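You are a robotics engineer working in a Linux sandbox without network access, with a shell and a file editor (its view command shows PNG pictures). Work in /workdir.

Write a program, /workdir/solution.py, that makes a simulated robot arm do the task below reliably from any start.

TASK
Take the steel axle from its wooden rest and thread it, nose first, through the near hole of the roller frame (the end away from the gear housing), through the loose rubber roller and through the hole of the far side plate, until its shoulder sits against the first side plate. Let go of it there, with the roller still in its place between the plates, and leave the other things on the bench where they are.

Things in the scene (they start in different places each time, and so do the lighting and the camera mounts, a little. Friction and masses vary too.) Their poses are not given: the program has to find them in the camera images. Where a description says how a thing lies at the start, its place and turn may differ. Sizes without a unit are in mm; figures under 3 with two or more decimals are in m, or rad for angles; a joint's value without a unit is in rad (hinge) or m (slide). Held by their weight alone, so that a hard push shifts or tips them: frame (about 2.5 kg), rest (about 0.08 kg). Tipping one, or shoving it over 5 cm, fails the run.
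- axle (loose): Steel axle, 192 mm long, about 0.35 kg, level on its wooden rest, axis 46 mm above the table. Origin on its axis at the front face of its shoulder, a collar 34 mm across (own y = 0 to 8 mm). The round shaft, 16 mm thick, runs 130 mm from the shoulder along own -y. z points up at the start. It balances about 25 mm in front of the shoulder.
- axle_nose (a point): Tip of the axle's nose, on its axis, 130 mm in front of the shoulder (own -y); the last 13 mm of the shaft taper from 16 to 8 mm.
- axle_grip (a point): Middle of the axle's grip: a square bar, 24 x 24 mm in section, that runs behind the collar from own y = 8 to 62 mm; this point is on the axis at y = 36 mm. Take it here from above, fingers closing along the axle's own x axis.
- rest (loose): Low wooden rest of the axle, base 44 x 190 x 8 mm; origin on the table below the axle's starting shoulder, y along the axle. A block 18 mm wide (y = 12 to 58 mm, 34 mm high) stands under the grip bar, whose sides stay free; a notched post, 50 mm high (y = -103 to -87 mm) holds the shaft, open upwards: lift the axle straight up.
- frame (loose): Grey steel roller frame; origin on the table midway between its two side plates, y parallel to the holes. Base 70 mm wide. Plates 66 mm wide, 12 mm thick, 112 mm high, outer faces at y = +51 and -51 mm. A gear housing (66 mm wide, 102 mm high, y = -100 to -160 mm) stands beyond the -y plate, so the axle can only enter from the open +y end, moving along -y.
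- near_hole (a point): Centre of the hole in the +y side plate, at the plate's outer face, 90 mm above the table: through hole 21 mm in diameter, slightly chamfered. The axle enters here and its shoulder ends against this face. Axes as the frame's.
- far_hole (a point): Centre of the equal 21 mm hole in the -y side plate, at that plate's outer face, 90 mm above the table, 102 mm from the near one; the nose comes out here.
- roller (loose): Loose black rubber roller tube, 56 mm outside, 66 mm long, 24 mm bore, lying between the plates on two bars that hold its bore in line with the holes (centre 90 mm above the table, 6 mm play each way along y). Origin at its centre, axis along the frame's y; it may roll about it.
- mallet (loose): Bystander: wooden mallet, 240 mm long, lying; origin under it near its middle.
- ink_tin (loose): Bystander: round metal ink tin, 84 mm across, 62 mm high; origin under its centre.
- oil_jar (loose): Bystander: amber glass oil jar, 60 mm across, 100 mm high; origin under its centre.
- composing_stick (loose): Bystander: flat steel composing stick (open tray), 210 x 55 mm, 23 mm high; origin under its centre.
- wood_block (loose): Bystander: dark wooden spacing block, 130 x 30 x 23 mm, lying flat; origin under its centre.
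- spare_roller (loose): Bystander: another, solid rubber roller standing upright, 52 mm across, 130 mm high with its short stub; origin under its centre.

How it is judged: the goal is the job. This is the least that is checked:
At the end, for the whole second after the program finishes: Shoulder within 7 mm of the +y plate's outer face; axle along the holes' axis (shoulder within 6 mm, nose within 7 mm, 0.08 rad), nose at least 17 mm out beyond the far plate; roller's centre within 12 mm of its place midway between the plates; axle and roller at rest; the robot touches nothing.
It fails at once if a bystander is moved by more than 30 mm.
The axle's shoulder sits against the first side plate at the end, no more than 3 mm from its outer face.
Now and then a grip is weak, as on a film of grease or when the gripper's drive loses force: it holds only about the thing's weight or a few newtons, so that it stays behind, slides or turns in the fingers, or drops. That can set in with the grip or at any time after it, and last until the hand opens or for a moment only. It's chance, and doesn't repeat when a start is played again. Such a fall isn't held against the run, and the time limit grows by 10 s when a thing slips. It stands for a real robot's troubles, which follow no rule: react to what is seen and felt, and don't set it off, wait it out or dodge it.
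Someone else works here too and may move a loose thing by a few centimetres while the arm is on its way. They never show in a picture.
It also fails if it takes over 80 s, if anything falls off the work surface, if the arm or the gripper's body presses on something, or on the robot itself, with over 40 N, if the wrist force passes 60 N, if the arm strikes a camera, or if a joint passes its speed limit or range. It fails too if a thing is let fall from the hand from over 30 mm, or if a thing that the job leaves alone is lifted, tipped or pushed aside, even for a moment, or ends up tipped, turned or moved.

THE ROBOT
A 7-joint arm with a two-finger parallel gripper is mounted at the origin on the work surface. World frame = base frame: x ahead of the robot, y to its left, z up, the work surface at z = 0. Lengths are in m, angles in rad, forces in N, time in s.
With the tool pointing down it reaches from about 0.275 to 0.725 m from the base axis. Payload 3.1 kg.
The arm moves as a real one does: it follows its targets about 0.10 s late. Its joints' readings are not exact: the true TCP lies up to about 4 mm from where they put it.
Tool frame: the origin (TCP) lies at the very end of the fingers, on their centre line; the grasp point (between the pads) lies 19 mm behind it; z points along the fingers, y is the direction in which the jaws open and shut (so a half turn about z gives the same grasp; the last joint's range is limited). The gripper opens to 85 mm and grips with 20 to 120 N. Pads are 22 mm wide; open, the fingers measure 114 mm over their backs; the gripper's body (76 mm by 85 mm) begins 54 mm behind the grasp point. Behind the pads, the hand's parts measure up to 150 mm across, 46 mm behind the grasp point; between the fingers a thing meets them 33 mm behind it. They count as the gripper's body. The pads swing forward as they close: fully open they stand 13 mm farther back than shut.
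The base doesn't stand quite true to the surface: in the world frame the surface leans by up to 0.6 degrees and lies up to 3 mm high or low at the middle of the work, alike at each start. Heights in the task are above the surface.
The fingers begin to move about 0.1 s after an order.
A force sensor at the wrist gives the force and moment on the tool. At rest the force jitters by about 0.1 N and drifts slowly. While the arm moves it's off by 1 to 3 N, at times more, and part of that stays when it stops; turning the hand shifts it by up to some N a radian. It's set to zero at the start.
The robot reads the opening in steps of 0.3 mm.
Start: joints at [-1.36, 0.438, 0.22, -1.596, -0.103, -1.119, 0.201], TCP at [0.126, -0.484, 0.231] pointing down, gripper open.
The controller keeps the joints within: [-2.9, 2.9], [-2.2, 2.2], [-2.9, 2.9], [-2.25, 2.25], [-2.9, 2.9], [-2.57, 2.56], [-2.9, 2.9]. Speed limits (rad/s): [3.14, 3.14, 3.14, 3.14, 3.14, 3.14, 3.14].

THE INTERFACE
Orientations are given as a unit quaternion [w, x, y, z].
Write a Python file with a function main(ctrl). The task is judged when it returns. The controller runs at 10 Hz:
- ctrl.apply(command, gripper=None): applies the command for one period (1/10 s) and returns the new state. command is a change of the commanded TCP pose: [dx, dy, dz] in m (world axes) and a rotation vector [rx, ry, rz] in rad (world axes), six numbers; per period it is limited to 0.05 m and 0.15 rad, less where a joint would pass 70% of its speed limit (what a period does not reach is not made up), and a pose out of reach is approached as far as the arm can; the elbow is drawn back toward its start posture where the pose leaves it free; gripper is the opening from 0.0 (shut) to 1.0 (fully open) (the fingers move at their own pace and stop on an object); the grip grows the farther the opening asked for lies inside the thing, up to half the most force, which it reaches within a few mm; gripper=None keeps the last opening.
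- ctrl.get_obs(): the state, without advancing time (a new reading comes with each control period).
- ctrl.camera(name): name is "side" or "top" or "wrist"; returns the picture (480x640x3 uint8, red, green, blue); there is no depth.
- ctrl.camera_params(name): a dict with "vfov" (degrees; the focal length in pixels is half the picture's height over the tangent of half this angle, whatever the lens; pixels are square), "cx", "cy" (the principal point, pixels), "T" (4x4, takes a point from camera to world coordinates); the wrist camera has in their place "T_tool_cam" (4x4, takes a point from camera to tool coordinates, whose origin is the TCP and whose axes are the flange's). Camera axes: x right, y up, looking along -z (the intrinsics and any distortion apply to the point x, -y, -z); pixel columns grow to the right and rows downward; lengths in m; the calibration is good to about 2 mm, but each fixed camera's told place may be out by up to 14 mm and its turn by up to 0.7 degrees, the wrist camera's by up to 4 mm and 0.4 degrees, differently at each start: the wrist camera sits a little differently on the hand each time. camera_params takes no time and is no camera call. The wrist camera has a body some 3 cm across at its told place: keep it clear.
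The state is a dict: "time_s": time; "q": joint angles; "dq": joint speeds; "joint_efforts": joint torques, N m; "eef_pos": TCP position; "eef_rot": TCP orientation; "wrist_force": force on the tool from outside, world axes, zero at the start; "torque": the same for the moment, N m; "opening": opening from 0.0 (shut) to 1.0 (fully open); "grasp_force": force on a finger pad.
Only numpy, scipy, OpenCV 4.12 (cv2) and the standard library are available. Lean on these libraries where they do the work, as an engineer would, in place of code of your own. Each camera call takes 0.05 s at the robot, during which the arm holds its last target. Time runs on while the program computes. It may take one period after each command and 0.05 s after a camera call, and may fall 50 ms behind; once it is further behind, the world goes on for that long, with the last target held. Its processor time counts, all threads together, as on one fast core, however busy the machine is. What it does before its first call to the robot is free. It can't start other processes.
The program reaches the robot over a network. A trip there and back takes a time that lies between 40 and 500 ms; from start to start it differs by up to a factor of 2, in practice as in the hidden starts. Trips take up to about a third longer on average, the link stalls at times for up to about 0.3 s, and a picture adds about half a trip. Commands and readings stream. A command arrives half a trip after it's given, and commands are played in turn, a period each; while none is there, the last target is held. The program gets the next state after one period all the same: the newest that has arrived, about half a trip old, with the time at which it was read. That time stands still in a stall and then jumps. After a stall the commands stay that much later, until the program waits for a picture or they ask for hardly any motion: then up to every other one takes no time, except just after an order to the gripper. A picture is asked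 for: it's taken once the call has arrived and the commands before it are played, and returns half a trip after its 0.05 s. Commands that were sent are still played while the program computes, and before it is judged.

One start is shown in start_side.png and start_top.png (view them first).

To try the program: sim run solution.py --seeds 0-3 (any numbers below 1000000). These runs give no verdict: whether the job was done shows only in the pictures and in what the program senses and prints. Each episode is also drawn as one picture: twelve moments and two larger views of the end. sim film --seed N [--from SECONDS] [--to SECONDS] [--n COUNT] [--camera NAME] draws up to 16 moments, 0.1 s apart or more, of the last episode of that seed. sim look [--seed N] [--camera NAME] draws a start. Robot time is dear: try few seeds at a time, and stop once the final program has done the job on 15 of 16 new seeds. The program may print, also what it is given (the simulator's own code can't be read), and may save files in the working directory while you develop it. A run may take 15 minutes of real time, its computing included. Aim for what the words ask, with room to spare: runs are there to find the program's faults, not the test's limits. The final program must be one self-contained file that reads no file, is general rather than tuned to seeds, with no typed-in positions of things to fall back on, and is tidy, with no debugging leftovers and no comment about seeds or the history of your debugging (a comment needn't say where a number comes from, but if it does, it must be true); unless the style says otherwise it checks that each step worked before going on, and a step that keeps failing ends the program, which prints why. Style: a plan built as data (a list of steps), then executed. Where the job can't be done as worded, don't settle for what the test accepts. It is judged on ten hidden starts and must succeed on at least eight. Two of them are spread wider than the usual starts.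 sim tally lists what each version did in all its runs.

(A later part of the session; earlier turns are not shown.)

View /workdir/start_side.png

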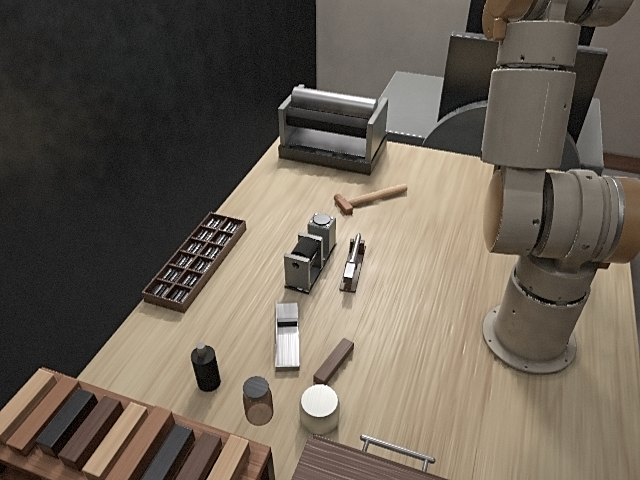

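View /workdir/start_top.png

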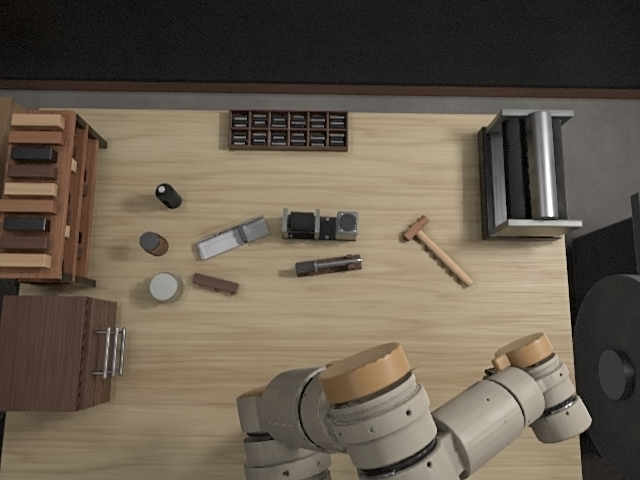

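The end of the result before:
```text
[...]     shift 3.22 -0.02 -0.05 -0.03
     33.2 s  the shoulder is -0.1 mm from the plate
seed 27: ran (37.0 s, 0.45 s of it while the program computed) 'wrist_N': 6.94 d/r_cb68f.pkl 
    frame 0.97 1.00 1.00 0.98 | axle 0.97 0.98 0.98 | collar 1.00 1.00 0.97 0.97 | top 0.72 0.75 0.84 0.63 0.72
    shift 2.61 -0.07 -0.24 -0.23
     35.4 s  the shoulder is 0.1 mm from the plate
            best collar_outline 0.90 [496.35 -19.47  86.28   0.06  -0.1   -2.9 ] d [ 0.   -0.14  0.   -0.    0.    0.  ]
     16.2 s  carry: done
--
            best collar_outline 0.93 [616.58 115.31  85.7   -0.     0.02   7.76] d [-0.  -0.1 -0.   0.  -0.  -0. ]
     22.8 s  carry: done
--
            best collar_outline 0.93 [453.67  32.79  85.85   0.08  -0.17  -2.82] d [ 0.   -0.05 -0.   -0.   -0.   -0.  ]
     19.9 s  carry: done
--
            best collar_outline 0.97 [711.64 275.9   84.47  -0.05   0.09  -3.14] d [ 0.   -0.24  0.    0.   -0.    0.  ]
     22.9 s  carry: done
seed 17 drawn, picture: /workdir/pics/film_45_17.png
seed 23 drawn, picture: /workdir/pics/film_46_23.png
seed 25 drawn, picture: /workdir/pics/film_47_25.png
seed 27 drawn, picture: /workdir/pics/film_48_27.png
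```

```bash
cd /workdir && wc -l solution.py && sed -n 1,520p solution.py
```

```bash
cd /workdir && sed -n 521,1100p solution.py
```

```text
1079 solution.py
"""Thread the steel axle through the roller frame.

The top camera finds the things roughly. The wrist camera measures the frame, the axle and the
axle's seat in the fingers by fitting their known outlines to edges in the picture. The wrist's
force sensor guards the moves and steers the axle in the holes. PLAN, at the end, lists the steps.
"""
from collections import Counter, namedtuple
from itertools import product

import cv2
import numpy as np
from scipy import fft, ndimage
from scipy.spatial.transform import Rotation

cv2.setNumThreads(1)

# ------------------------------------------------------------------ geometry
# Poses are 4x4 matrices in m; sizes are in mm, in the thing's own axes.
MM = 1e-3
PERIOD = 0.1
# The axle's origin is taken at its grip point.
NOSE, TAPER, SHOULDER, COLLAR_BACK, TAIL = -166, -153, -36, -28, 26
SHAFT_R, COLLAR_R, BAR_HALF = 8, 17, 12
# The frame's origin is taken on the holes' axis, midway between the plates.
PLATE_FACE, PLATE_INNER, PLATE_HALF, PLATE_TOP, FRAME_END, ROLLER_R = 51, 39, 33, 22, -160, 28
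HOLE_HEIGHT, REST_HEIGHT = 90, 46
FULL_DEPTH = SHOULDER - NOSE
BEVEL = 0.25
STROKE = 85
# The part of the bench that is searched, and the arm's reach (m).
WORK_CENTRE, WORK_REACH, ARM_REACH = (0.55, 0.0), (0.25, 0.42), 0.72
# The nose waits this far before the plate; above this height the fingertips clear everything.
STAND_OFF, SAFE_HEIGHT = 15, 150


def pose(xyz=(0, 0, 0), rotvec=(0, 0, 0)):
    T = np.eye(4)
    T[:3, :3] = Rotation.from_rotvec(rotvec).as_matrix()
    T[:3, 3] = xyz
    return T


def shift(x=0.0, y=0.0, z=0.0):
    """A translation given in mm."""
    return pose(np.array([x, y, z]) * MM)


def inv(T):
    return np.linalg.inv(T)


def transform(T, points):
    return np.asarray(points) @ T[:3, :3].T + T[:3, 3]


def rotvec_of(T):
    return Rotation.from_matrix(T[:3, :3]).as_rotvec()


def offset(A, B):
    """Pose B in the axes of pose A, as three lengths (mm) and three angles (degrees)."""
    D = inv(A) @ B
    return np.r_[D[:3, 3] / MM, np.degrees(rotvec_of(D))]


def blend(A, B, share):
    D = inv(A) @ B
    return A @ pose(D[:3, 3] * share, rotvec_of(D) * share)


def yaw_of(T):
    return np.arctan2(-T[0, 1], T[1, 1])


def height_of(T):
    return T[2, 3] / MM


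def level(T, height):
    """The level pose with T's place and heading, at a height in mm."""
    return pose((T[0, 3], T[1, 3], height * MM), (0, 0, yaw_of(T)))


def pitched(T, angle):
    """T with its nose turned down by an angle."""
    return T @ pose(rotvec=(angle, 0, 0))


def upright(T):
    """T without its roll about its own y axis."""
    return pitched(level(T, height_of(T)), np.arcsin(T[2, 1]))


def box(xs, ys, zs):
    return np.array(list(product(xs, ys, zs))) * MM


# The hand over a thing: fingers down, closing along its x, the camera on its -y side.
HAND_DOWN = pose(rotvec=np.pi * np.array([1, -1, 0]) / np.sqrt(2))
GRIP_DEPTH = 10  # how far the fingertips reach below the axle's axis
GRASP = shift(z=-GRIP_DEPTH) @ HAND_DOWN


# -------------------------------------------------------------------- vision
class View:
    """A picture and the camera that took it."""

    def __init__(self, image, params, T):
        self.rgb = cv2.GaussianBlur(image.astype(np.float32), (0, 0), 0.8)
        self.T = T
        self.focal = image.shape[0] / 2 / np.tan(np.radians(params["vfov"]) / 2)
        self.centre = np.array([params["cx"], params["cy"]])
        self.clear = np.zeros(image.shape[:2], np.uint8)
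        self.clear[3:-3, 3:-3] = 1

    def project(self, points):
        p = transform(inv(self.T), points)
        return self.centre + self.focal * p[..., :2] * [1, -1] / np.maximum(-p[..., 2:], 1e-3)

    def hide(self, T, solids):
        """Rule out the pixels covered by convex solids, each given by its corners in the axes of T."""
        for corners in solids:
            pixels = np.clip(self.project(transform(T, corners)), -5000, 5000).astype(np.int32)
            cv2.fillConvexPoly(self.clear, cv2.convexHull(pixels), 0)

    @staticmethod
    def sample(image, pixels, how=cv2.INTER_LINEAR):
        return cv2.remap(image, pixels.astype(np.float32), None, how)

    def plan_view(self, centre, half, z, step):
        """A level grid at height z, and on it the greyness and darkness relative to the bench."""
        xs, ys = (c + np.arange(-h, h + step / 2, step) for c, h in zip(centre, half))
        grid = np.stack([*np.meshgrid(xs, ys), np.full((len(ys), len(xs)), z)], -1)
        pixels = self.project(grid)
        rgb, seen = self.sample(self.rgb, pixels), self.sample(self.clear, pixels, cv2.INTER_NEAREST) > 0
        light = rgb.sum(-1) + 10
        warmth = (rgb[..., 0] - rgb[..., 2]) / light
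        wood = seen & (warmth > 0.06)
        if wood.sum() < 100:
            return grid, np.zeros((2, *seen.shape), np.float32)
        grey = np.clip(1.4 - 1.6 * warmth / np.median(warmth[wood]), 0, 1)
        dark = np.clip(1.5 - 1.8 * light / np.median(light[wood]), 0, 1)
        return grid, (np.stack([grey, dark]) * seen).astype(np.float32)


# How a thing looks from above: patches (x from, x to, y from, y to, channel, weight), mirrored in x.
GREY, DARK = 0, 1
AXLE_LOOK = [(0, 5, -161, -96, GREY, 1), (0, 5, -96, -36, GREY, 1), (0, 11, -34, 25, GREY, 1),
             (0, 10, -24, 24, DARK, 0.5), (0, 4, -146, -30, DARK, -0.3),
             (10, 24, -171, -40, GREY, -2), (17, 28, -26, 26, GREY, -1),
             (0, 12, -182, -169, GREY, -0.3), (0, 12, 29, 42, GREY, -0.3)]
FRAME_LOOK = [(0, 24, -28, 28, DARK, 1.5), (0, 31, 40, 50, DARK, -0.6), (0, 31, -50, -40, DARK, -0.6),
              (0, 32, 40, 50, GREY, 0.7), (0, 32, -50, -40, GREY, 0.7), (0, 30, -156, -104, GREY, 0.7),
              (0, 20, -95, -58, GREY, 0.4), (0, 20, -95, -58, DARK, 0.4),
              (35, 50, -160, 51, GREY, -1), (0, 33, 54, 72, GREY, -0.7), (0, 33, 54, 72, DARK, -0.3)]
STICK_LOOK = [(0, 24, -100, 100, GREY, 1), (0, 24, -100, 100, DARK, -0.5), (32, 45, -100, 100, GREY, -1),
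              (0, 24, 110, 125, GREY, -0.2), (0, 24, -125, -110, GREY, -0.2)]


def search(view, look, z, centre, reach, yaws, step):
    """Best (score, pose) of a thing near centre; a score of 1 is a perfect match."""
    radius = int(np.ceil(max(np.hypot(p[1], max(-p[2], p[3])) for p in look) * MM / step))
    grid, seen = view.plan_view(centre[:2], np.add(reach, radius * step), z, step)
    cell = step / MM
    x, y = np.meshgrid(*[np.arange(-radius, radius + 1) * cell] * 2)
    template = np.zeros((*x.shape, 2), np.float32)
    for x0, x1, y0, y1, channel, weight in look:
        patch = (np.clip(0.5 + np.minimum(np.abs(x) - (x0 or -cell), x1 - np.abs(x)) / cell, 0, 1)
                 * np.clip(0.5 + np.minimum(y - y0, y1 - y) / cell, 0, 1))
        template[..., channel] += weight * patch / patch.sum()
    size = [fft.next_fast_len(n, real=True) for n in seen.shape[1:]]
    spectrum = fft.rfft2(seen, size)
    best = (-np.inf, None)
    for yaw in yaws:
        turned = cv2.warpAffine(template, cv2.getRotationMatrix2D((radius, radius), -np.degrees(yaw), 1), x.shape)
        score = fft.irfft2((spectrum * fft.rfft2(turned.transpose(2, 0, 1), size).conj()).sum(0), size)
        _, top, _, (col, row) = cv2.minMaxLoc(score[:seen.shape[1] - 2 * radius, :seen.shape[2] - 2 * radius])
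        if top > best[0]:
            best = (top, pose(grid[row + radius, col + radius], (0, 0, yaw)))
    return best[0] / sum(p[5] for p in look if p[5] > 0), best[1]


def yaws_about(yaw, half, step):
    return yaw + np.radians(np.arange(-half, half + step / 2, step))


# An outline is a list of pieces (points, tangents), in mm, as seen from an eye in the thing's axes.
def line(a, b, spacing=2.0):
    a, b = np.array(a, float), np.array(b, float)
    length = np.linalg.norm(b - a)
    count = max(2, round(length / spacing))
    return np.linspace(a, b, count), np.tile((b - a) / length, (count, 1))


def flanks(eye, y0, y1, r0, r1, spacing=2.0):
    """The two silhouette lines of a cylinder or cone about the y axis."""
    facing = np.arctan2(eye[0], eye[2])
    at_eye = r0 + (r1 - r0) * (eye[1] - y0) / (y1 - y0)
    spread = np.arccos(np.clip(at_eye / np.hypot(eye[0], eye[2]), -1, 1))
    return [line((r0 * np.sin(a), y0, r0 * np.cos(a)), (r1 * np.sin(a), y1, r1 * np.cos(a)), spacing)
            for a in (facing - spread, facing + spread)]


def rim(eye, y, r, count, spread=1.1):
    """The part of a circle about the y axis that faces the eye."""
    a = np.arctan2(eye[0], eye[2]) + np.linspace(-spread, spread, count)
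    return (np.c_[r * np.sin(a), np.full(count, y), r * np.cos(a)],
            np.c_[np.cos(a), np.zeros(count), -np.sin(a)])


def collar_outline(eye):
    """The collar's rear rim, which stands out against the grip bar and the bench."""
    return [rim(eye, COLLAR_BACK - BEVEL, COLLAR_R, 30, 0.9)]


def axle_outline(eye):
    """Nose, collar and the top of the grip bar. The shaft mirrors its surroundings and shows no sure edge."""
    h = BAR_HALF
    return [rim(eye, NOSE, 4, 8), *flanks(eye, NOSE + 2, TAPER - 2, 4.6, 7.4, 1.2),
            rim(eye, SHOULDER + BEVEL, COLLAR_R, 16), *collar_outline(eye),
            *flanks(eye, SHOULDER + 2, COLLAR_BACK - 2, COLLAR_R, COLLAR_R, 0.8),
            line((2 - h, TAIL, h), (h - 2, TAIL, h), 1),
            *(line((x, COLLAR_BACK + 5, h), (x, TAIL - 3, h)) for x in (BEVEL - h, h - BEVEL))]


def roller_outline(eye):
    return flanks(eye, -24, 24, ROLLER_R - BEVEL, ROLLER_R - BEVEL, 4)


def frame_outline(eye):
    w, z, pieces = PLATE_HALF, PLATE_TOP, []
    for s in (-1, 1):
        pieces += [line((3 - w, s * y, z), (w - 3, s * y, z), 3) for y in (PLATE_INNER, PLATE_FACE)]
        pieces += [line((x, s * (PLATE_INNER + 2), z), (x, s * (PLATE_FACE - 2), z), 0.8) for x in (-w, w)]
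    return pieces + roller_outline(eye)


def pad_outline(eye):
    """The tips and rear edges of the fully open pads, in the tool's axes."""
    return [piece for y in (-STROKE / 2, STROKE / 2)
            for piece in (line((-7, y, -13), (7, y, -13), 0.7), line((-11, y, -18), (-11, y, -32), 0.7))]


AXLE_SOLIDS = [box((-10, 10), (NOSE, SHOULDER), (-8, 8)), box((-19, 19), (SHOULDER - 1, TAIL), (-17, 17))]
FRAME_SOLIDS = [box((-34, 34), (PLATE_INNER - 1, PLATE_FACE + 1), (0, PLATE_TOP + 1)),
                box((-34, 34), (-PLATE_FACE - 1, PLATE_INNER), (0, PLATE_TOP + 1))]


def hand_solids(opening):
    """Boxes, in the tool's axes, around the parts of the hand that the wrist camera sees."""
    gap, back = opening * STROKE / 2 - 1, 13 * opening ** 2
    return [box((-36, 36), (-45, 45), (-100, -94)),
            *(box((-13, 13), (s * gap, s * (gap + 17)), (-42 - back, 1 - back)) for s in (-1, 1)),
            *(box((-19, 19), (s * gap, s * 80), (-75, -36 - back)) for s in (-1, 1))]


def find_edges(view, outline, T, reach):
    """For each visible outline point: the offset (pixels) of the picture's edge, a weight and the Jacobian."""
    pieces = outline(transform(inv(T), view.T[:3, 3]) / MM)
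    points, tangents = (np.vstack(part) * MM for part in zip(*pieces))
    at = view.project(transform(T, points))
    along = view.project(transform(T, points + 0.1 * tangents)) - at
    along /= np.linalg.norm(along, axis=1, keepdims=True) + 1e-9
    across = along[:, ::-1] * [-1, 1]
    steps = np.arange(-reach - 1.5, reach + 2, 0.5)
    pixels = at[:, None] + steps[:, None] * across[:, None]
    profile = sum(view.sample(view.rgb, pixels + k * along[:, None]) for k in (-1.5, 0, 1.5)) / 3
    slope = profile[:, 2:] - profile[:, :-2]
    strength = np.sqrt((slope ** 2).mean(-1) + 4 * (slope[..., 0] - slope[..., 2]) ** 2)
    left, mid, right = strength[:, :-2], strength[:, 1:-1], strength[:, 2:]
    appeal = np.sqrt(mid) * np.exp(-(steps[2:-2] / reach) ** 2) * ((mid >= left) & (mid > right))
    pick = np.arange(len(at)), appeal.argmax(1)
    bend = np.minimum(left[pick] - 2 * mid[pick] + right[pick], -1e-6)
    error = steps[2:-2][pick[1]] + np.clip(0.25 * (left[pick] - right[pick]) / bend, -0.5, 0.5)
    weight = np.clip((mid[pick] - 2.5) / 5, 0, 1) * (appeal[pick] > 0)
    nudges = np.diag([MM] * 3 + [np.radians(1)] * 3) * 0.01
    jacobian = np.stack([((view.project(transform(T, points + n[:3] + np.cross(n[3:], points))) - at) * across).sum(1)
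                         for n in nudges], 1) / 0.01
    seen = view.sample(view.clear, at[:, None], cv2.INTER_NEAREST)[:, 0] > 0
    return error[seen], weight[seen], jacobian[seen]


def fit(views, outline, start, sigma, prior=None, reaches=(9, 9, 6, 4, 3, 2, 2)):
    """Fit an outline to the pictures' edges; sigma (mm, degrees) is how far it may lie from the prior.

    Returns the share of the visible outline that lies on an edge, and the pose."""
    T, prior = start, start if prior is None else prior
    stiffness = 1 / np.square(sigma, dtype=float)
    for reach in reaches:
        error, weight, J = map(np.concatenate, zip(*(find_edges(view, outline, T, reach) for view in views)))
        if len(error) < 20:
            return 0.0, start
        move, pull = np.zeros(6), stiffness * offset(T, prior)
        for _ in range(4):
            w = weight / (1 + ((error - J @ move) / (0.3 * reach)) ** 2)
            move = np.linalg.solve(J.T @ (J * w[:, None]) + np.diag(stiffness), J.T @ (w * error) + pull)
        T = T @ pose(move[:3] * MM, np.radians(move[3:]))
    return float(np.mean((np.abs(error - J @ move) < 1.2) & (weight > 0.2))), T


def best_fit(views, outline, starts, sigma, **options):
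    return max((fit(views, outline, start, sigma, **options) for start in starts), key=lambda found: found[0])


# ----------------------------------------------------------------- free room
class Bench:
    """Where there is room, on a grid: distances (mm) to anything at all, and to the tall bystanders."""
    STEP = 0.004

    def __init__(self, view, frame, axle):
        self.error = np.zeros(2)  # how far the top camera misplaces things
        self.grid, _ = view.plan_view(WORK_CENTRE, np.add(WORK_REACH, 0.1), 0.02, self.STEP)
        rgb = view.sample(view.rgb, view.project(self.grid))
        light = rgb.sum(-1) + 10
        tint = rgb / light[..., None]
        around = cv2.medianBlur((light / 3.1).astype(np.uint8), 45) * 3.1
        taken = (np.linalg.norm(tint - np.median(tint, (0, 1)), axis=-1) > 0.022) | (light < 0.72 * around)
        taken = ndimage.binary_opening(ndimage.binary_closing(taken), np.ones((3, 3)))
        _, stick = search(view, STICK_LOOK, 0.02, WORK_CENTRE, WORK_REACH, yaws_about(0, 90, 5), 0.006)
        known = (self.covered(stick, 42, -120, 120) | self.covered(axle, 40, NOSE - 20, TAIL + 20)
                 | self.covered(frame, 70, FRAME_END - 30, PLATE_FACE + 20))
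        tall = ndimage.binary_opening(taken & ~known, cv2.getStructuringElement(cv2.MORPH_ELLIPSE, (11, 11)))
        self.to_any, self.to_tall = (ndimage.distance_transform_edt(~m) * self.STEP / MM for m in (taken, tall))

    def covered(self, T, half, y0, y1):
        x, y, _ = np.moveaxis(transform(inv(T), self.grid) / MM, -1, 0)
        return (np.abs(x) < half) & (y > y0) & (y < y1)

    def room(self, distances, points):
        cells = (points + self.error - self.grid[0, 0, :2]) / self.STEP
        return ndimage.map_coordinates(distances, [cells[..., 1], cells[..., 0]], order=1)


def room_to_frame(frame, points):
    """Distance (mm) from points in the plane to the frame's footprint."""
    x, y = np.moveaxis((points - frame[:2, 3]) @ frame[:2, :2] / MM, -1, 0)
    return np.hypot(np.maximum(np.abs(x) - 35, 0), np.maximum(np.maximum(y - PLATE_FACE, FRAME_END - y), 0))


def plane_pose(T):
    return np.array([T[0, 3], T[1, 3], yaw_of(T)])


def placed(poses, discs):
    """The centres of discs (x, y, radius in mm) at each of many plane poses (x, y, yaw)."""
    c, s = np.cos(poses[..., 2:]), np.sin(poses[..., 2:])
    x, y = discs[:, 0] * MM, discs[:, 1] * MM
    return np.stack([poses[..., :1] + c * x - s * y, poses[..., 1:2] + s * x + c * y], -1)


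# The axle and the fingers around it, as discs.
AXLE_DISCS = np.array([(0, y, 8) for y in range(NOSE + 6, SHOULDER, 20)] + [(0, -32, 17), (0, 14, 17)])
HELD_DISCS = np.vstack([AXLE_DISCS, [(-24, 0, 18), (0, 0, 18), (24, 0, 18)]])


def low_route(bench, frame, start, end):
    """A via pose (x, y, yaw) that takes the held axle round the frame at hole height, or None.

    Short ways are preferred, wide of tall things and over bare bench, in case the axle drops."""
    vias = np.array([plane_pose(end @ shift(x, y) @ pose(rotvec=(0, 0, np.radians(turn))))
                     for x, y, turn in product(range(-120, 121, 30), (-60, -30, 0, 20), range(-30, 31, 15))])
    vias = np.vstack([(plane_pose(start) + plane_pose(end)) / 2, vias[np.hypot(*vias[:, :2].T) < ARM_REACH]])
    paths = np.concatenate([np.linspace(plane_pose(start), vias, 20, axis=1),
                            np.linspace(vias, plane_pose(end), 20, axis=1)], 1)
    points = placed(paths, HELD_DISCS)
    room = (np.minimum(room_to_frame(frame, points), bench.room(bench.to_tall, points)) - HELD_DISCS[:, 2]).min(-1)
    legs = np.linalg.norm(np.diff(points, axis=1), axis=-1).max(-1) / MM
    over_things = (bench.room(bench.to_any, points) < HELD_DISCS[:, 2] + 10).mean(-1)
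    cost = (legs * (1 + 10 * np.exp(-room / 12) + 6 * over_things)[:, 1:]).sum(1)
    cost[room.min(1) < STAND_OFF - 7] = np.inf
    return vias[cost.argmin()] if np.isfinite(cost.min()) else None


def free_spot(bench, frame, start, span, dragging):
    """The plane pose nearby where the axle is best laid down.

    span (mm) is the level distance from grip to nose; a dragging nose must not be drawn through anything."""
    tip = np.array([(0, -span, 0)])
    nose = placed(plane_pose(start), tip)[0]
    moves = np.array(list(product(*[range(-140, 141, 20)] * 2, range(-75, 76, 15))), float)
    ends = np.c_[nose + moves[:, :2] * MM, yaw_of(start) + np.radians(moves[:, 2])]
    sweep = np.linspace([*nose, yaw_of(start)], ends, 12, axis=1)
    hands = np.concatenate([placed(sweep, -tip)[..., 0, :], sweep[..., 2:]], -1)
    spots = np.c_[placed(ends, np.array([(0, -NOSE, 0)]))[:, 0], ends[:, 2]]

    def crowding(room, wanted):
        return (np.maximum(wanted - room, 0) ** 2).reshape(len(ends), -1).max(1)

    lying, moving = placed(spots, HELD_DISCS), placed(hands, HELD_DISCS * [1, span / -NOSE, 1])
    radius = np.hypot(*spots[:, :2].T)
    cost = (crowding(bench.room(bench.to_any, lying) - HELD_DISCS[:, 2], 22)
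            + crowding(room_to_frame(frame, spots[:, None, :2]), 95)
            + crowding(room_to_frame(frame, lying) - HELD_DISCS[:, 2], 15)
            + 4 * crowding(np.minimum(room_to_frame(frame, moving), bench.room(bench.to_tall, moving))[:, 1:]
                           - HELD_DISCS[:, 2], 12)
            + 0.5 * np.hypot(*moves[:, :2].T) + 0.6 * np.abs(moves[:, 2])
            + 1e5 * ((radius > ARM_REACH - 0.02) | (radius < 0.33)))
    if dragging:
        trail = bench.room(bench.to_any, sweep[..., :2])
        cost += 8 * crowding(trail, np.minimum(trail[:, :1], 18))
        cost += 8 * np.hypot(*moves[:, :2].T) * (trail < 4).mean(1)
    return spots[cost.argmin()]


# --------------------------------------------------------------------- robot
class Robot:
    """Moves, gripper orders and pictures."""

    def __init__(self, ctrl):
        self.ctrl = ctrl
        self.state = ctrl.get_obs()
        self.aim = self.tool  # where the commands sent so far put the tool
        self.params = {name: ctrl.camera_params(name) for name in ("top", "wrist")}
        self.mount = np.array(self.params["wrist"]["T_tool_cam"])

    @property
    def tool(self):
        return pose(self.state["eef_pos"], Rotation.from_quat(np.roll(self.state["eef_rot"], -1)).as_rotvec())

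    @property
    def force(self):
        return np.array(self.state["wrist_force"])

    @property
    def gap(self):
        """The jaws' opening in mm."""
        return self.state["opening"] * STROKE

    @property
    def grips(self):
        """Whether the pads press on something as thick as the grip bar."""
        return self.gap > BAR_HALF and self.state["grasp_force"] > 0.2

    @property
    def grips_firmly(self):
        return self.grips and self.state["grasp_force"] > 40

    def send(self, target, gap=None):
        change = np.r_[target[:3, 3] - self.aim[:3, 3], rotvec_of(target @ inv(self.aim))]
        self.state = self.ctrl.apply(change, None if gap is None else gap / STROKE)
        self.aim = target

    def wait(self, periods, gap=None):
        for _ in range(periods):
            self.send(self.aim, gap)

    def set_jaws(self, gap):
        """Order an opening (mm) and wait until the fingers stand still."""
        start, readings = self.gap, {}
        for count in range(15):
            self.wait(1, gap)
            readings[self.state["time_s"]] = self.gap
            last = list(readings.values())[-3:]
            if len(last) == 3 and np.ptp(last) < 0.5 and (abs(last[0] - start) > 0.5 or count >= 9):
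                return

    def move(self, target, speed=250, gap=None, stop=None):
        """Go in a straight line at up to speed (mm/s). Returns False if stop() cut the move short."""
        start, way = self.aim, offset(self.aim, target)
        length, turn = np.linalg.norm(way[:3]), np.linalg.norm(way[3:])
        duration = max(1.5 * length / speed, 1.5 * turn / 50, np.sqrt(6 * length / 900), 0.2)
        for s in np.linspace(0, 1, int(np.ceil(duration / PERIOD)) + 1)[1:]:
            self.send(blend(start, target, s * s * (3 - 2 * s)), gap)
            if stop and stop():
                return False
        return True

    def settle(self, stop=None):
        """Wait until the arm stands still, and take up the difference between commands and readings."""
        still = 0
        for count in range(20):
            before = self.state["time_s"]
            self.wait(1)
            if stop and stop():
                return False
            if self.state["time_s"] > before:
                still = still + 1 if np.abs(self.state["dq"]).max() < 0.035 else 0
            miss = np.linalg.norm(offset(self.aim, self.tool)[:3])
            if still >= 2 and count >= (4 if miss < 2.5 else 8):
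                break
        self.aim = blend(self.aim, self.tool, 0.3 if miss < 2.5 else 1.0)
        return True

    def picture(self, name):
        image = self.ctrl.camera(name)
        self.state = self.ctrl.get_obs()
        return image

    def top_view(self):
        return View(self.picture("top"), self.params["top"], np.array(self.params["top"]["T"]))

    def wrist_view(self):
        view = View(self.picture("wrist"), self.params["wrist"], self.tool @ self.mount)
        view.hide(self.tool, hand_solids(self.state["opening"]))
        return view


# ----------------------------------------------------------------------- job
class Failed(Exception):
    """A step did not do what it should."""


class Lost(Failed):
    """A thing is not where it was looked for."""


class Slipped(Failed):
    """The axle has moved in the fingers, or left them."""


class WeakGrip(Failed):
    """The fingers have closed on the bar, but without force."""


def require(condition, why, kind=Failed):
    if not condition:
        raise kind(why)


GOOD_FIT = 0.68
```

```text
FINE = (5, 4, 3, 2, 2)
FIXED = 0.02
NARROW_GAP, OPEN_GAP = 36, 42  # jaw openings for the bar on its rest, and for one that may have rolled
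HAND_HALF = 60  # half the hand's width, when on the bar, at the height of the plates' tops
MAX_ROLL = 0.3  # leaning farther, a fingertip would touch the bench
# On the bench the axle rests on its collar and on the end of its shaft; in the holes, on their floor.
LYING_PITCH = np.arctan2(COLLAR_R - SHAFT_R, SHOULDER - TAPER)
LYING_HEIGHT = COLLAR_R - SHOULDER * np.sin(LYING_PITCH)
HOLE_PLAY = 2.5
BALANCE_DEPTH = 105  # from this depth on, the holes alone keep it level


class Job:
    """What is known of the scene, the steps of the plan, and their remedies."""

    def __init__(self, ctrl):
        self.robot = Robot(ctrl)
        self.home = self.robot.aim
        self.bench = None
        self.frame = None
        self.axle = None  # where the axle lies, or lay when it was grasped
        self.roll = 0.0  # how far its grip bar is turned from flat
        self.disturbed = False  # whether it may lie elsewhere than on its rest
        self.held = None  # its pose in the tool's axes while it is in the hand
        self.pitch_known = True  # whether it was taken from a lie that fixes its pitch
        self.frame_from_top = self.axle_from_top = None  # the two as the top camera saw them
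        self.top_score = None  # how well the frame matched then, with nothing in the way
        self.empty_load = self.full_load = self.free_force = None  # wrist readings to compare with

    def say(self, text):
        print(f"{self.robot.state['time_s']:5.1f} s  {text}")

    # ---- what is known
    def holding(self):
        return self.held is not None

    def axle_now(self):
        return self.robot.aim @ self.held if self.holding() else self.axle

    def depth(self, axle):
        """How far (mm) the nose is past the near plate's outer face."""
        return PLATE_FACE - offset(self.frame, axle @ shift(y=NOSE))[1]

    def threaded(self):
        """Whether the shaft passes through the near hole."""
        axle = self.axle_now()
        x, _, z = offset(self.frame, axle @ shift(y=NOSE + self.depth(axle)))[:3]
        return 0 < self.depth(axle) < FULL_DEPTH + 15 and np.hypot(x, z) < 10

    def aloft(self):
        """Whether the axle is in the holes or already higher than they are."""
        return self.threaded() or height_of(self.axle_now()) > height_of(self.frame) + 20

    def sure_of_nose(self):
        return self.pitch_known or self.threaded()

    def in_line(self, depth):
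        """The axle's pose on the holes' axis, with its nose at a depth."""
        return self.frame @ shift(y=PLATE_FACE - NOSE - depth)

    def bench_height(self):
        return height_of(self.frame) - HOLE_HEIGHT

    # ---- feeling
    def load(self):
        """The force along the fingers and the moment that tips the nose down."""
        R = self.robot.tool[:3, :3]
        return np.array([R[:, 2] @ self.robot.force, -R[:, 1] @ self.robot.state["torque"]])

    def contact(self, limit):
        """A test for a force that differs from the present one by more than a limit."""
        start = self.robot.force
        return lambda: np.linalg.norm(self.robot.force - start) > limit

    def weight_lost(self):
        """A test, to be called every period, for the axle's weight no longer hanging on the fingers."""
        recent = []

        def test():
            recent.append(self.full_load - self.load())
            force, moment = np.median(recent[-3:], axis=0)
            return not self.robot.grips or (len(recent) >= 3 and force > 0.5 and moment > 0.11)
        return test

    # ---- looking
    def travel(self, target):
        """Take the hand to a pose, climbing first to where it clears everything."""
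        robot, target = self.robot, target.copy()
        target[:2, 3] *= min(1, ARM_REACH / np.hypot(*target[:2, 3]))
        climb = SAFE_HEIGHT - height_of(robot.aim)
        if climb > 10:
            robot.move(shift(z=climb) @ robot.aim, 200)
        speed, gap = (200, None) if self.holding() else (400, STROKE)
        robot.move(target, speed, gap)
        robot.settle()

    def look_from(self, thing, y, height, aside=0):
        """A wrist picture, with the camera over a thing's centre line and the fingertips at y."""
        self.travel(level(thing, height) @ shift(self.robot.mount[1, 3] / MM + aside, y) @ HAND_DOWN)
        view = self.robot.wrist_view()
        if self.holding():
            view.hide(self.robot.tool @ self.held, AXLE_SOLIDS)
        return view

    @staticmethod
    def find_frame(view, near):
        return search(view, FRAME_LOOK, (HOLE_HEIGHT + PLATE_TOP) * MM, near[:3, 3], (0.07, 0.07),
                      yaws_about(yaw_of(near), 24, 1.5), 0.0025)

    def collar_shift(self, view, seat, starts):
        """How far (mm) the collar is seen behind its seat, or None. A drooping nose shows as a shift forward."""
        quality, axle = best_fit([view], collar_outline, [seat @ shift(y=y) for y in starts],
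                                 (FIXED, 5, FIXED, FIXED, FIXED, FIXED), reaches=(7, *FINE))
        return offset(seat, axle)[1] if quality > GOOD_FIT else None

    def check_seat(self, view=None, supported=False):
        """See that the axle has not moved in the fingers. In the holes it may sag a little, or be pushed back."""
        robot = self.robot
        require(robot.grips, "the axle has left the fingers", Slipped)
        require(supported or robot.grips_firmly, "the grip has gone weak", Slipped)
        view = view or robot.wrist_view()
        seat = robot.tool @ self.held
        moved = self.collar_shift(view, seat, [0])
        if supported and moved is None:
            moved = self.collar_shift(view, seat, range(3, 19, 3))
        require(moved is not None, "the axle has turned or slid in the fingers", Slipped)
        require(moved > -2.5 if supported else abs(moved) < 0.7, f"the collar has moved {moved:.1f} mm", Slipped)
        self.full_load = self.load()

    def move_axle(self, target, speed):
        """Carry the axle to a pose, stopping to look whenever its weight seems to be gone."""
        for _ in range(6):
            if self.robot.move(target @ inv(self.held), speed, stop=self.weight_lost()):
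                return
            self.robot.wait(4)
            self.check_seat()
        raise Slipped("the axle's weight comes and goes")

    # ---- steps
    def calibrate(self):
        """Correct the wrist camera's told place by where it sees the open pads."""
        robot = self.robot
        view = View(robot.picture("wrist"), robot.params["wrist"], robot.mount)
        starts = [shift(x, y) for x, y in product((-2.5, 0, 2.5), repeat=2)]
        quality, error = best_fit([view], pad_outline, starts, (3, 3, 3, FIXED, FIXED, FIXED))
        require(quality > GOOD_FIT and np.linalg.norm(error[:3, 3]) < 10 * MM, "the pads are not seen")
        robot.mount = inv(error) @ robot.mount

    def survey(self):
        """Find the frame, the axle and the free room with the top camera."""
        view = self.robot.top_view()
        yaws = yaws_about(0, 180, 5)
        score, frame = search(view, FRAME_LOOK, (HOLE_HEIGHT + PLATE_TOP) * MM, WORK_CENTRE, WORK_REACH, yaws, 0.005)
        require(score > 0.45, "the frame is not seen from above")
        self.top_score, self.frame_from_top = self.find_frame(view, frame)
        self.frame = level(self.frame_from_top, HOLE_HEIGHT)
        if not self.holding():
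            score, self.axle = search(view, AXLE_LOOK, REST_HEIGHT * MM, WORK_CENTRE, WORK_REACH, yaws, 0.004)
            require(score > 0.3, "the axle is not seen from above")
            self.axle_from_top = self.axle
        self.bench = Bench(view, self.frame, self.axle)

    def measure_frame(self):
        """Fit the plates' tops and the roller in a far and a near picture."""
        sigma = (10, 10, 5, FIXED, FIXED, 5)
        view = self.look_from(self.frame, *((20, SAFE_HEIGHT + 15) if self.holding() else (-15, 230)))
        _, rough = self.find_frame(view, self.frame)
        starts = [level(rough, HOLE_HEIGHT) @ shift(x, y) for x, y in product((-2, 2), (-5, 0, 5))]
        quality, frame = best_fit([view], frame_outline, starts, sigma)
        require(quality > GOOD_FIT, "the frame's outline is not found", Lost)
        quality, self.frame = fit([self.look_from(frame, 40, SAFE_HEIGHT)], frame_outline, frame, sigma)
        require(quality > GOOD_FIT and np.abs(offset(frame, self.frame)).max() < 4, "two views of the frame disagree")

    def find_axle_in_frame(self):
        """The axle's pose if it hangs in the near hole, else None."""
        views = [self.look_from(self.frame, 110, 190, aside) for aside in (-45, 25)]
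        for view in views:
            view.hide(self.frame, FRAME_SOLIDS)
        floor = self.frame @ shift(y=PLATE_FACE, z=-HOLE_PLAY)
        starts = [pitched(floor, -np.radians(sag)) @ shift(y=-NOSE - depth) for depth in range(FULL_DEPTH, 20, -6)
                  for sag in ((0,) if depth > BALANCE_DEPTH else (2, 7, 12, 17))]
        _, axle = best_fit(views, axle_outline, starts, (3, 5, 3, FIXED, 10, 2), reaches=(9, 5, 2))
        quality, axle = fit(views, axle_outline, axle, (3, 5, 5, FIXED, 10, 2))
        # The grip bar is now known, and the shaft runs from it over the hole's floor.
        x, y, z, _, roll, _ = offset(floor, axle)
        depth = -NOSE - np.hypot(y, z)
        if quality < GOOD_FIT or depth < 15:
            return None
        sag = 0 if depth > BALANCE_DEPTH + 5 else np.arctan2(z, y)
        axle = floor @ pose(np.array([x, y, y * np.tan(sag)]) * MM, (sag, 0, np.clip(-x / y, -0.03, 0.03)))
        return axle @ pose(rotvec=(0, np.radians(roll), 0))

    def find_lying_axle(self, view, height, pitch, rolls):
        """The best fit of the axle at a height above the bench; a fit that strays from that height counts less."""
        height += self.bench_height()
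        _, rough = search(view, AXLE_LOOK, (height + 3) * MM, self.axle[:3, 3], (0.08, 0.08),
                          yaws_about(yaw_of(self.axle), 60 if self.disturbed else 30, 1.5), 0.0025)
        starts = [pitched(level(rough, height), pitch) @ pose((0, y * MM, 0), (0, np.radians(roll), 0))
                  for y in (-10, -5, 0, 5) for roll in rolls]
        quality, axle = best_fit([view], axle_outline, starts, (3, 10, 3, FIXED, 10 if self.disturbed else FIXED, 1))
        return quality - 0.04 * max(abs(height_of(axle) - height) - 3, 0), axle

    def find_axle_on_bench(self):
        """The axle's pose on its rest or, once it has been handled, wherever it lies."""
        view = self.look_from(self.axle, -60, 220 if self.disturbed else 200)
        quality, axle = self.find_lying_axle(view, REST_HEIGHT, 0, [0, -30, 30] if self.disturbed else [0])
        if self.disturbed:
            rival, lying = self.find_lying_axle(view, LYING_HEIGHT, LYING_PITCH, [0, -30, 30])
            if quality < max(rival, 0.8):
                # It may lean on something: a second picture, from one side, gives its pitch.
                axle = lying if rival > quality else axle
                views = [view, self.look_from(axle, -60, 220, aside=-90)]
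                starts = [pitched(axle @ shift(y=y, z=z), np.radians(pitch))
                          for y, z, pitch in product((-4, 4), (-8, 0, 8), range(-16, 17, 4))]
                _, axle = best_fit(views, axle_outline, starts, (5, 10, 10, 5, 15, 3), reaches=(9, 5, 2))
                quality, axle = fit(views, axle_outline, axle, (5, 10, 10, 5, 15, 3), reaches=FINE)
                excess = np.arcsin(axle[2, 1]) - LYING_PITCH
                if abs(excess) < np.radians(1.2):
                    axle = pitched(axle, -excess)
        require(quality > GOOD_FIT, "the axle's outline is not found", Lost)
        return axle

    def hand_roll(self, wanted):
        """The nearest lean about the axle that keeps the hand off the bench and off the frame."""
        sides = placed(plane_pose(self.axle), np.array(list(product((-HAND_HALF, HAND_HALF), (-15, 0, 15)))))
        blocked = (room_to_frame(self.frame, sides).reshape(2, 3).min(1) <= 0) & (not self.threaded())
        return np.clip(wanted, 0.12 if blocked[0] else -MAX_ROLL, -0.12 if blocked[1] else MAX_ROLL)

    def on_bar(self, roll):
        return self.axle @ pose(rotvec=(0, roll, 0)) @ GRASP

    def note_axle(self, axle):
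        self.axle = upright(axle)
        roll = (offset(self.axle, axle)[4] + 45) % 90 - 45
        self.roll = np.radians(roll) if abs(roll) > 6 else 0.0

    def measure_axle(self):
        """Find the axle, then bring the open fingers over its grip bar and look again."""
        robot, axle = self.robot, None
        if self.threaded():
            axle, self.axle = self.find_axle_in_frame(), self.in_line(-10)
        if axle is None:
            axle = self.find_axle_on_bench()
        self.note_axle(axle)
        require(self.threaded() or room_to_frame(self.frame, axle[:2, 3]) > 30, "the axle lies too near the frame")
        over = self.on_bar(self.hand_roll(self.roll)) @ shift(z=-44)
        if self.disturbed:
            robot.move(shift(z=SAFE_HEIGHT - height_of(over)) @ over, gap=OPEN_GAP)
        robot.move(over, gap=OPEN_GAP if self.disturbed else NARROW_GAP)
        robot.settle()
        view = robot.wrist_view()
        view.hide(self.frame, FRAME_SOLIDS)
        quality, near = fit([view], axle_outline, axle, (3, 3, 1, FIXED, 10 if self.disturbed else FIXED, 0.3))
        require(quality > GOOD_FIT and np.abs(offset(axle, near)[:3]).max() < 6, "two views of the axle disagree")
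        self.note_axle(near)
        height, pitch = height_of(near) - self.bench_height(), np.arcsin(near[2, 1])
        self.pitch_known = any(abs(height - h) < 3.5 and abs(pitch - p) < 0.01
                               for h, p in ((REST_HEIGHT, 0), (LYING_HEIGHT, LYING_PITCH)))
        errors = [(self.axle_from_top - self.axle)[:2, 3], (self.frame_from_top - self.frame)[:2, 3]]
        self.bench.error = min(errors, key=np.linalg.norm)

    def skew(self):
        """The angle between the pads and the bar's sides, from the width at which they hold it."""
        width = self.robot.gap + self.robot.state["grasp_force"] / 60  # the pads give about 1 mm at full grip
        return np.arcsin(np.clip(width / (2 * BAR_HALF) / np.sqrt(2), 0, 1)) - np.pi / 4

    def square_up(self, roll):
        """Pads that catch the bar by its edges let it creep: turn hand and bar until they lie flat."""
        robot, way, before = self.robot, np.copysign(1, self.roll - roll), np.inf
        for _ in range(3):
            skew = self.skew()
            if skew < 0.04:
                return
            way, before = -way if skew > before else way, skew
            bar = roll + way * skew
            flat = self.hand_roll(bar)
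            if flat != bar:
                robot.move(self.on_bar(self.hand_roll(roll + flat - bar)))
                robot.wait(2)
            robot.wait(3, gap=OPEN_GAP)
            robot.move(self.on_bar(flat))
            robot.wait(2)
            robot.set_jaws(0)
            self.roll = roll = flat

    def note_seat(self, view, held):
        """Take the axle's pose in the hand, slid along its axis to where the collar is seen."""
        moved = self.collar_shift(view, self.robot.tool @ held, (-3, 0, 3))
        require(moved is not None, "the collar is not where it should be in front of the fingers")
        self.held, self.full_load = held @ shift(y=moved), self.load()

    def grasp(self):
        robot, roll = self.robot, self.hand_roll(self.roll)
        target, touch = self.on_bar(roll), self.contact(3.5)
        free = robot.move(target, 45, stop=touch) and robot.settle(stop=touch)
        if not free:
            touched = robot.tool
            robot.move(touched @ shift(z=-3))
            require(offset(target, touched)[2] > -3, "the fingers meet something above the axle")
            robot.settle()
        self.empty_load = self.load()
        robot.set_jaws(0)
        if self.disturbed and free:
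            self.square_up(roll)
        view = robot.wrist_view()
        require(2 * BAR_HALF - 3 < robot.gap < 2 * COLLAR_R + 2, "the fingers did not close on the grip bar")
        require(robot.grips_firmly, "the grip is weak", WeakGrip)
        # The pads centre the axle and set its heading; its height and pitch stay as they were.
        _, y, z, pitch, _, _ = offset(robot.tool @ inv(GRASP), self.axle)
        self.note_seat(view, pitched(inv(GRASP) @ shift(y=y, z=z), np.radians(pitch)))

    def lift(self):
        """Raise the axle a little, see that it comes along, then bring it to the height of the holes."""
        self.robot.move(shift(z=12) @ self.robot.aim, 50)
        self.robot.wait(4)
        self.check_seat()
        require(self.full_load[0] - self.empty_load[0] > 1.5, "the axle's weight is not felt", Slipped)
        self.move_axle(level(self.axle_now(), height_of(self.frame)), 120)

    def carry(self):
        """Bring the nose before the near hole: low, where a slip does least harm, unless there is no room."""
        start, end = self.axle_now(), self.in_line(-STAND_OFF)
        via = None if self.aloft() else low_route(self.bench, self.frame, start, end)
        if via is None:
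            route = [level(T, SAFE_HEIGHT + GRIP_DEPTH) for T in (start, end)]
        else:
            route = [pose((*via[:2], end[2, 3]), (0, 0, via[2]))]
        for target in (*route, end):
            self.move_axle(target, 180)
        self.robot.settle()
        self.check_seat()

    def confirm_frame(self):
        """If the top camera sees the frame past the arm, check that nobody has moved it since it was measured."""
        before = self.frame_from_top
        score, now = self.find_frame(self.robot.top_view(), before)
        moved = offset(before, now)
        if score < 0.8 * self.top_score or (np.hypot(*moved[:2]) < 8 and abs(moved[5]) < 5):
            return
        self.frame_from_top, unbias = now, pose((*-self.bench.error, 0))
        from_old, from_new = (np.hypot(*offset(self.frame, unbias @ T)[:2]) for T in (before, now))
        if from_new > min(from_old - 8, 20):
            self.frame = level(unbias @ now, height_of(self.frame))
            raise Failed("the frame has been moved")

    def feel_nose(self):
        """Find the axle's pitch in the hand by lowering its nose onto the top of the near plate."""
        robot, overlap, radius, margin = self.robot, 10, 7.1, 18  # the taper's radius 10 mm behind the tip
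        before, on_plate = (self.in_line(depth) @ shift(z=PLATE_TOP + radius) for depth in (-STAND_OFF, overlap))
        for target in (before, on_plate):
            self.move_axle(target @ shift(z=margin), 120)
        robot.wait(5)
        self.full_load, touch = self.load(), self.weight_lost()
        for z in np.arange(margin, -margin, -0.55):
            robot.send(on_plate @ shift(z=z) @ inv(self.held))
            if touch():
                break
        else:
            raise Failed("the nose does not meet the plate's top")
        droop = (offset(on_plate, robot.tool @ self.held)[2] + 1) / (-NOSE - overlap)  # it is felt about 1 mm late
        robot.move(shift(z=8) @ robot.aim)
        robot.move(before @ shift(z=z + 8) @ inv(self.held), 120)
        view = robot.wrist_view()
        self.check_seat(view)
        self.note_seat(view, pitched(self.held, droop))
        self.pitch_known = True
        self.move_axle(self.in_line(-STAND_OFF), 120)
        robot.settle()

    def push(self, stages, limit):
        """Push the axle along the holes' axis through (depth, speed) stages, yielding to side forces.

        Returns False if the force against it passes the limit."""
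        robot, lost = self.robot, self.weight_lost()
        depth = self.depth(self.axle_now())
        for end, speed in stages:
            while depth < end:
                depth = min(depth + speed * PERIOD, end)
                robot.send(self.in_line(depth) @ inv(self.held))
                side, against, up = self.frame[:3, :3].T @ (robot.force - self.free_force)
                if against > limit or np.hypot(side, up) > 12:
                    return False
                if lost() and (depth < 45 or not robot.grips):
                    self.check_seat(supported=True)
                    lost = self.weight_lost()
                # The holes may take the axle's weight, so a small upward force is no error of aim.
                excess = np.array([side - np.clip(side, -1.5, 1.5), up - np.clip(up, -1.5, 3.5)])
                give = np.clip(0.1 * excess, -0.3, 0.3)
                self.frame = self.frame @ shift(x=give[0], z=give[1])
        return True

    def enter(self):
        """Put the nose through the near hole and on through the roller."""
        robot = self.robot
        robot.move(self.in_line(max(self.depth(self.axle_now()), -3)) @ inv(self.held), 40)
        robot.wait(4 if self.threaded() else 1)
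        self.free_force = robot.force
        require(self.push([(16, 12)], 4), "the nose meets the plate")
        require(self.push([(34, 18), (84, 30)], 6), "the axle jams in the roller")

    def realign(self):
        """With the near plate now in the picture, correct the line before the nose reaches the far hole."""
        self.robot.wait(3)
        view = self.robot.wrist_view()
        self.check_seat(view, supported=True)
        quality, frame = fit([view], frame_outline, self.frame, (3, 3, 3, FIXED, FIXED, 0.2), reaches=(16, 9, *FINE))
        require(quality > 0.5, "the near plate is not where it should be")
        self.frame = frame

    def seat(self):
        """Go on through the far hole until the shoulder meets the plate."""
        require(self.push([(106, 14), (FULL_DEPTH - 4, 22)], 6), "the axle jams at the far hole")
        self.push([(FULL_DEPTH + 8, 5)], 3)

    def release(self):
        self.open_hand()
        require(self.robot.gap > OPEN_GAP - 5, "the fingers did not open")

    def inspect(self):
        """See from above that the shoulder sits against the plate and the roller is in its place."""
        view = self.look_from(self.frame, 40, 170)
        quality, frame = fit([view], frame_outline, self.frame, (5, 5, 3, FIXED, FIXED, 2))
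        require(quality > GOOD_FIT, "the frame is not seen as it should be")
        self.frame = frame
        quality, _ = fit([view], roller_outline, frame, (1, FIXED, 1, FIXED, FIXED, 1), reaches=FINE)
        require(quality > 0.3, "the roller is not seen between the plates")
        view.hide(frame, FRAME_SOLIDS)
        starts = [self.in_line(FULL_DEPTH - gap) @ pose((0, 0, -HOLE_PLAY * MM), (0, roll, 0))
                  for gap in range(0, 25, 4) for roll in np.radians([-30, 0, 30])]
        quality, axle = best_fit([view], axle_outline, starts, (2, 5, FIXED, FIXED, 15, 1), reaches=(7, *FINE))
        require(quality > 0.6, "the axle is not seen in the frame")
        gap = FULL_DEPTH - self.depth(axle)
        require(gap < 1.8, f"the shoulder stands {gap:.1f} mm from the plate")
        self.say(f"the shoulder is {gap:.1f} mm from the plate")

    # ---- remedies
    def open_hand(self):
        self.axle, self.held, self.disturbed = self.axle_now(), None, True
        self.robot.set_jaws(OPEN_GAP)

    def lower_onto(self, place):
        """Bring the axle down the last bit with a loose grip, which gives if the bar has slid down in it."""
        robot = self.robot
        if robot.grips_firmly:
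            robot.wait(3, gap=robot.gap + 0.5)
        if not robot.move(shift(z=3) @ place @ inv(self.held), 25, stop=self.contact(6)):
            robot.move(robot.tool)
        robot.wait(2)

    def lower_towards(self, waypoints):
        """Follow axle poses down to a place; stop short if the axle lands on something earlier."""
        *above, place = waypoints
        for target in above:
            if not self.robot.move(target @ inv(self.held), 100, stop=self.contact(12)):
                self.robot.move(self.robot.tool)
                return
        self.lower_onto(place)

    def way_to_bench(self):
        """Axle poses that lay a slipped axle on a free piece of the bench, letting it pivot on its nose."""
        axle, length, bench = self.axle_now(), -NOSE, self.bench_height()
        dragging = self.load()[1] - self.empty_load[1] < 0.12
        top, bottom = height_of(axle), bench + LYING_HEIGHT

        def span(height):
            return np.sqrt(max(length ** 2 - (height - bench - 4) ** 2, 50 ** 2)) if dragging else length

        x, y, yaw = free_spot(self.bench, self.frame, axle, span(top), dragging)
        return [pitched(pose((x, y, height * MM), (0, 0, yaw)) @ shift(y=span(height) - length), pitch)
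                for height, pitch in ((top, 0), (bottom + 18, LYING_PITCH), (bottom, LYING_PITCH))]

    def back_out(self):
        self.robot.move(self.in_line(-STAND_OFF) @ inv(self.held), 70)
        self.robot.wait(4)

    def withdraw(self):
        """Draw the axle out of the frame for another try."""
        self.back_out()
        self.check_seat()
        self.pitch_known = False

    def set_down(self):
        """Get a slipped axle out of the hand without letting it fall, so that it can be grasped anew."""
        robot, slipped_at = self.robot, self.axle_now()
        robot.wait(3)
        if self.threaded() and self.depth(slipped_at) > BALANCE_DEPTH + 18:
            return self.open_hand()
        if self.threaded() and robot.grips:
            self.back_out()
        if not robot.grips:
            self.open_hand()
            self.axle = slipped_at
            return
        x, y, z = offset(self.axle, self.axle_now())[:3]
        back = [shift(z=min(z, 18)) @ self.axle, self.axle]
        self.lower_towards(back if np.hypot(x, y) < 25 else self.way_to_bench())
        self.open_hand()

    def stand_back(self):
        """Take the arm out of the top camera's way."""
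        self.travel(self.home)


# ---------------------------------------------------------------------- plan
# A step is left out if its `unless` holds. If it fails, `then` gives the remedy and the step to go on from.
Step = namedtuple("Step", "name action unless then")
PLAN = [
    Step("calibrate", Job.calibrate, None, (None, "calibrate")),
    Step("survey", Job.survey, None, (Job.stand_back, "survey")),
    Step("measure frame", Job.measure_frame, None, (None, "measure frame")),
    Step("measure axle", Job.measure_axle, Job.holding, (None, "measure axle")),
    Step("watch frame", Job.confirm_frame, Job.aloft, (None, "measure frame")),
    Step("grasp", Job.grasp, Job.holding, (Job.open_hand, "measure axle")),
    Step("lift", Job.lift, Job.aloft, (Job.set_down, "measure axle")),
    Step("carry", Job.carry, Job.threaded, (Job.set_down, "measure axle")),
    Step("confirm frame", Job.confirm_frame, Job.threaded, (None, "measure frame")),
    Step("feel nose", Job.feel_nose, Job.sure_of_nose, (Job.set_down, "measure axle")),
    Step("enter", Job.enter, None, (Job.withdraw, "measure frame")),
    Step("realign", Job.realign, None, (Job.withdraw, "measure frame")),
    Step("seat", Job.seat, None, (Job.withdraw, "measure frame")),
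    Step("release", Job.release, None, (None, "release")),
    Step("inspect", Job.inspect, None, (None, "measure axle")),
]
# These failures have the same remedy in whichever step they arise.
REMEDIES = {
    Slipped: (Job.set_down, "measure axle"),
    WeakGrip: (Job.open_hand, "grasp"),
    Lost: (Job.stand_back, "survey"),
}
MAX_FAILURES = 4
TIME_LIMIT, TIME_PER_SLIP, SHORTEST_RETRY = 80, 10, 16


def execute(job, plan):
    names, failures = [step.name for step in plan], Counter()
    at, remedy, deadline = 0, None, TIME_LIMIT
    while at < len(plan):
        step = plan[at]
        try:
            if remedy:
                remedy(job)
            if not (step.unless and step.unless(job)):
                step.action(job)
                job.say(f"{step.name}: done")
            at, remedy = at + 1, None
        except Failed as failure:
            job.say(f"{step.name}: {failure}")
            failures[step.name] += 1
            deadline += TIME_PER_SLIP * isinstance(failure, Slipped)
            if failures[step.name] >= MAX_FAILURES:
                return job.say(f"giving up, because '{step.name}' keeps failing")
            if job.robot.state["time_s"] + SHORTEST_RETRY > deadline:
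                return job.say("giving up, because there is no time for another try")
            remedy, resume = REMEDIES.get(type(failure), step.then)
            at = names.index(resume)


def main(ctrl):
    execute(Job(ctrl), PLAN)
```

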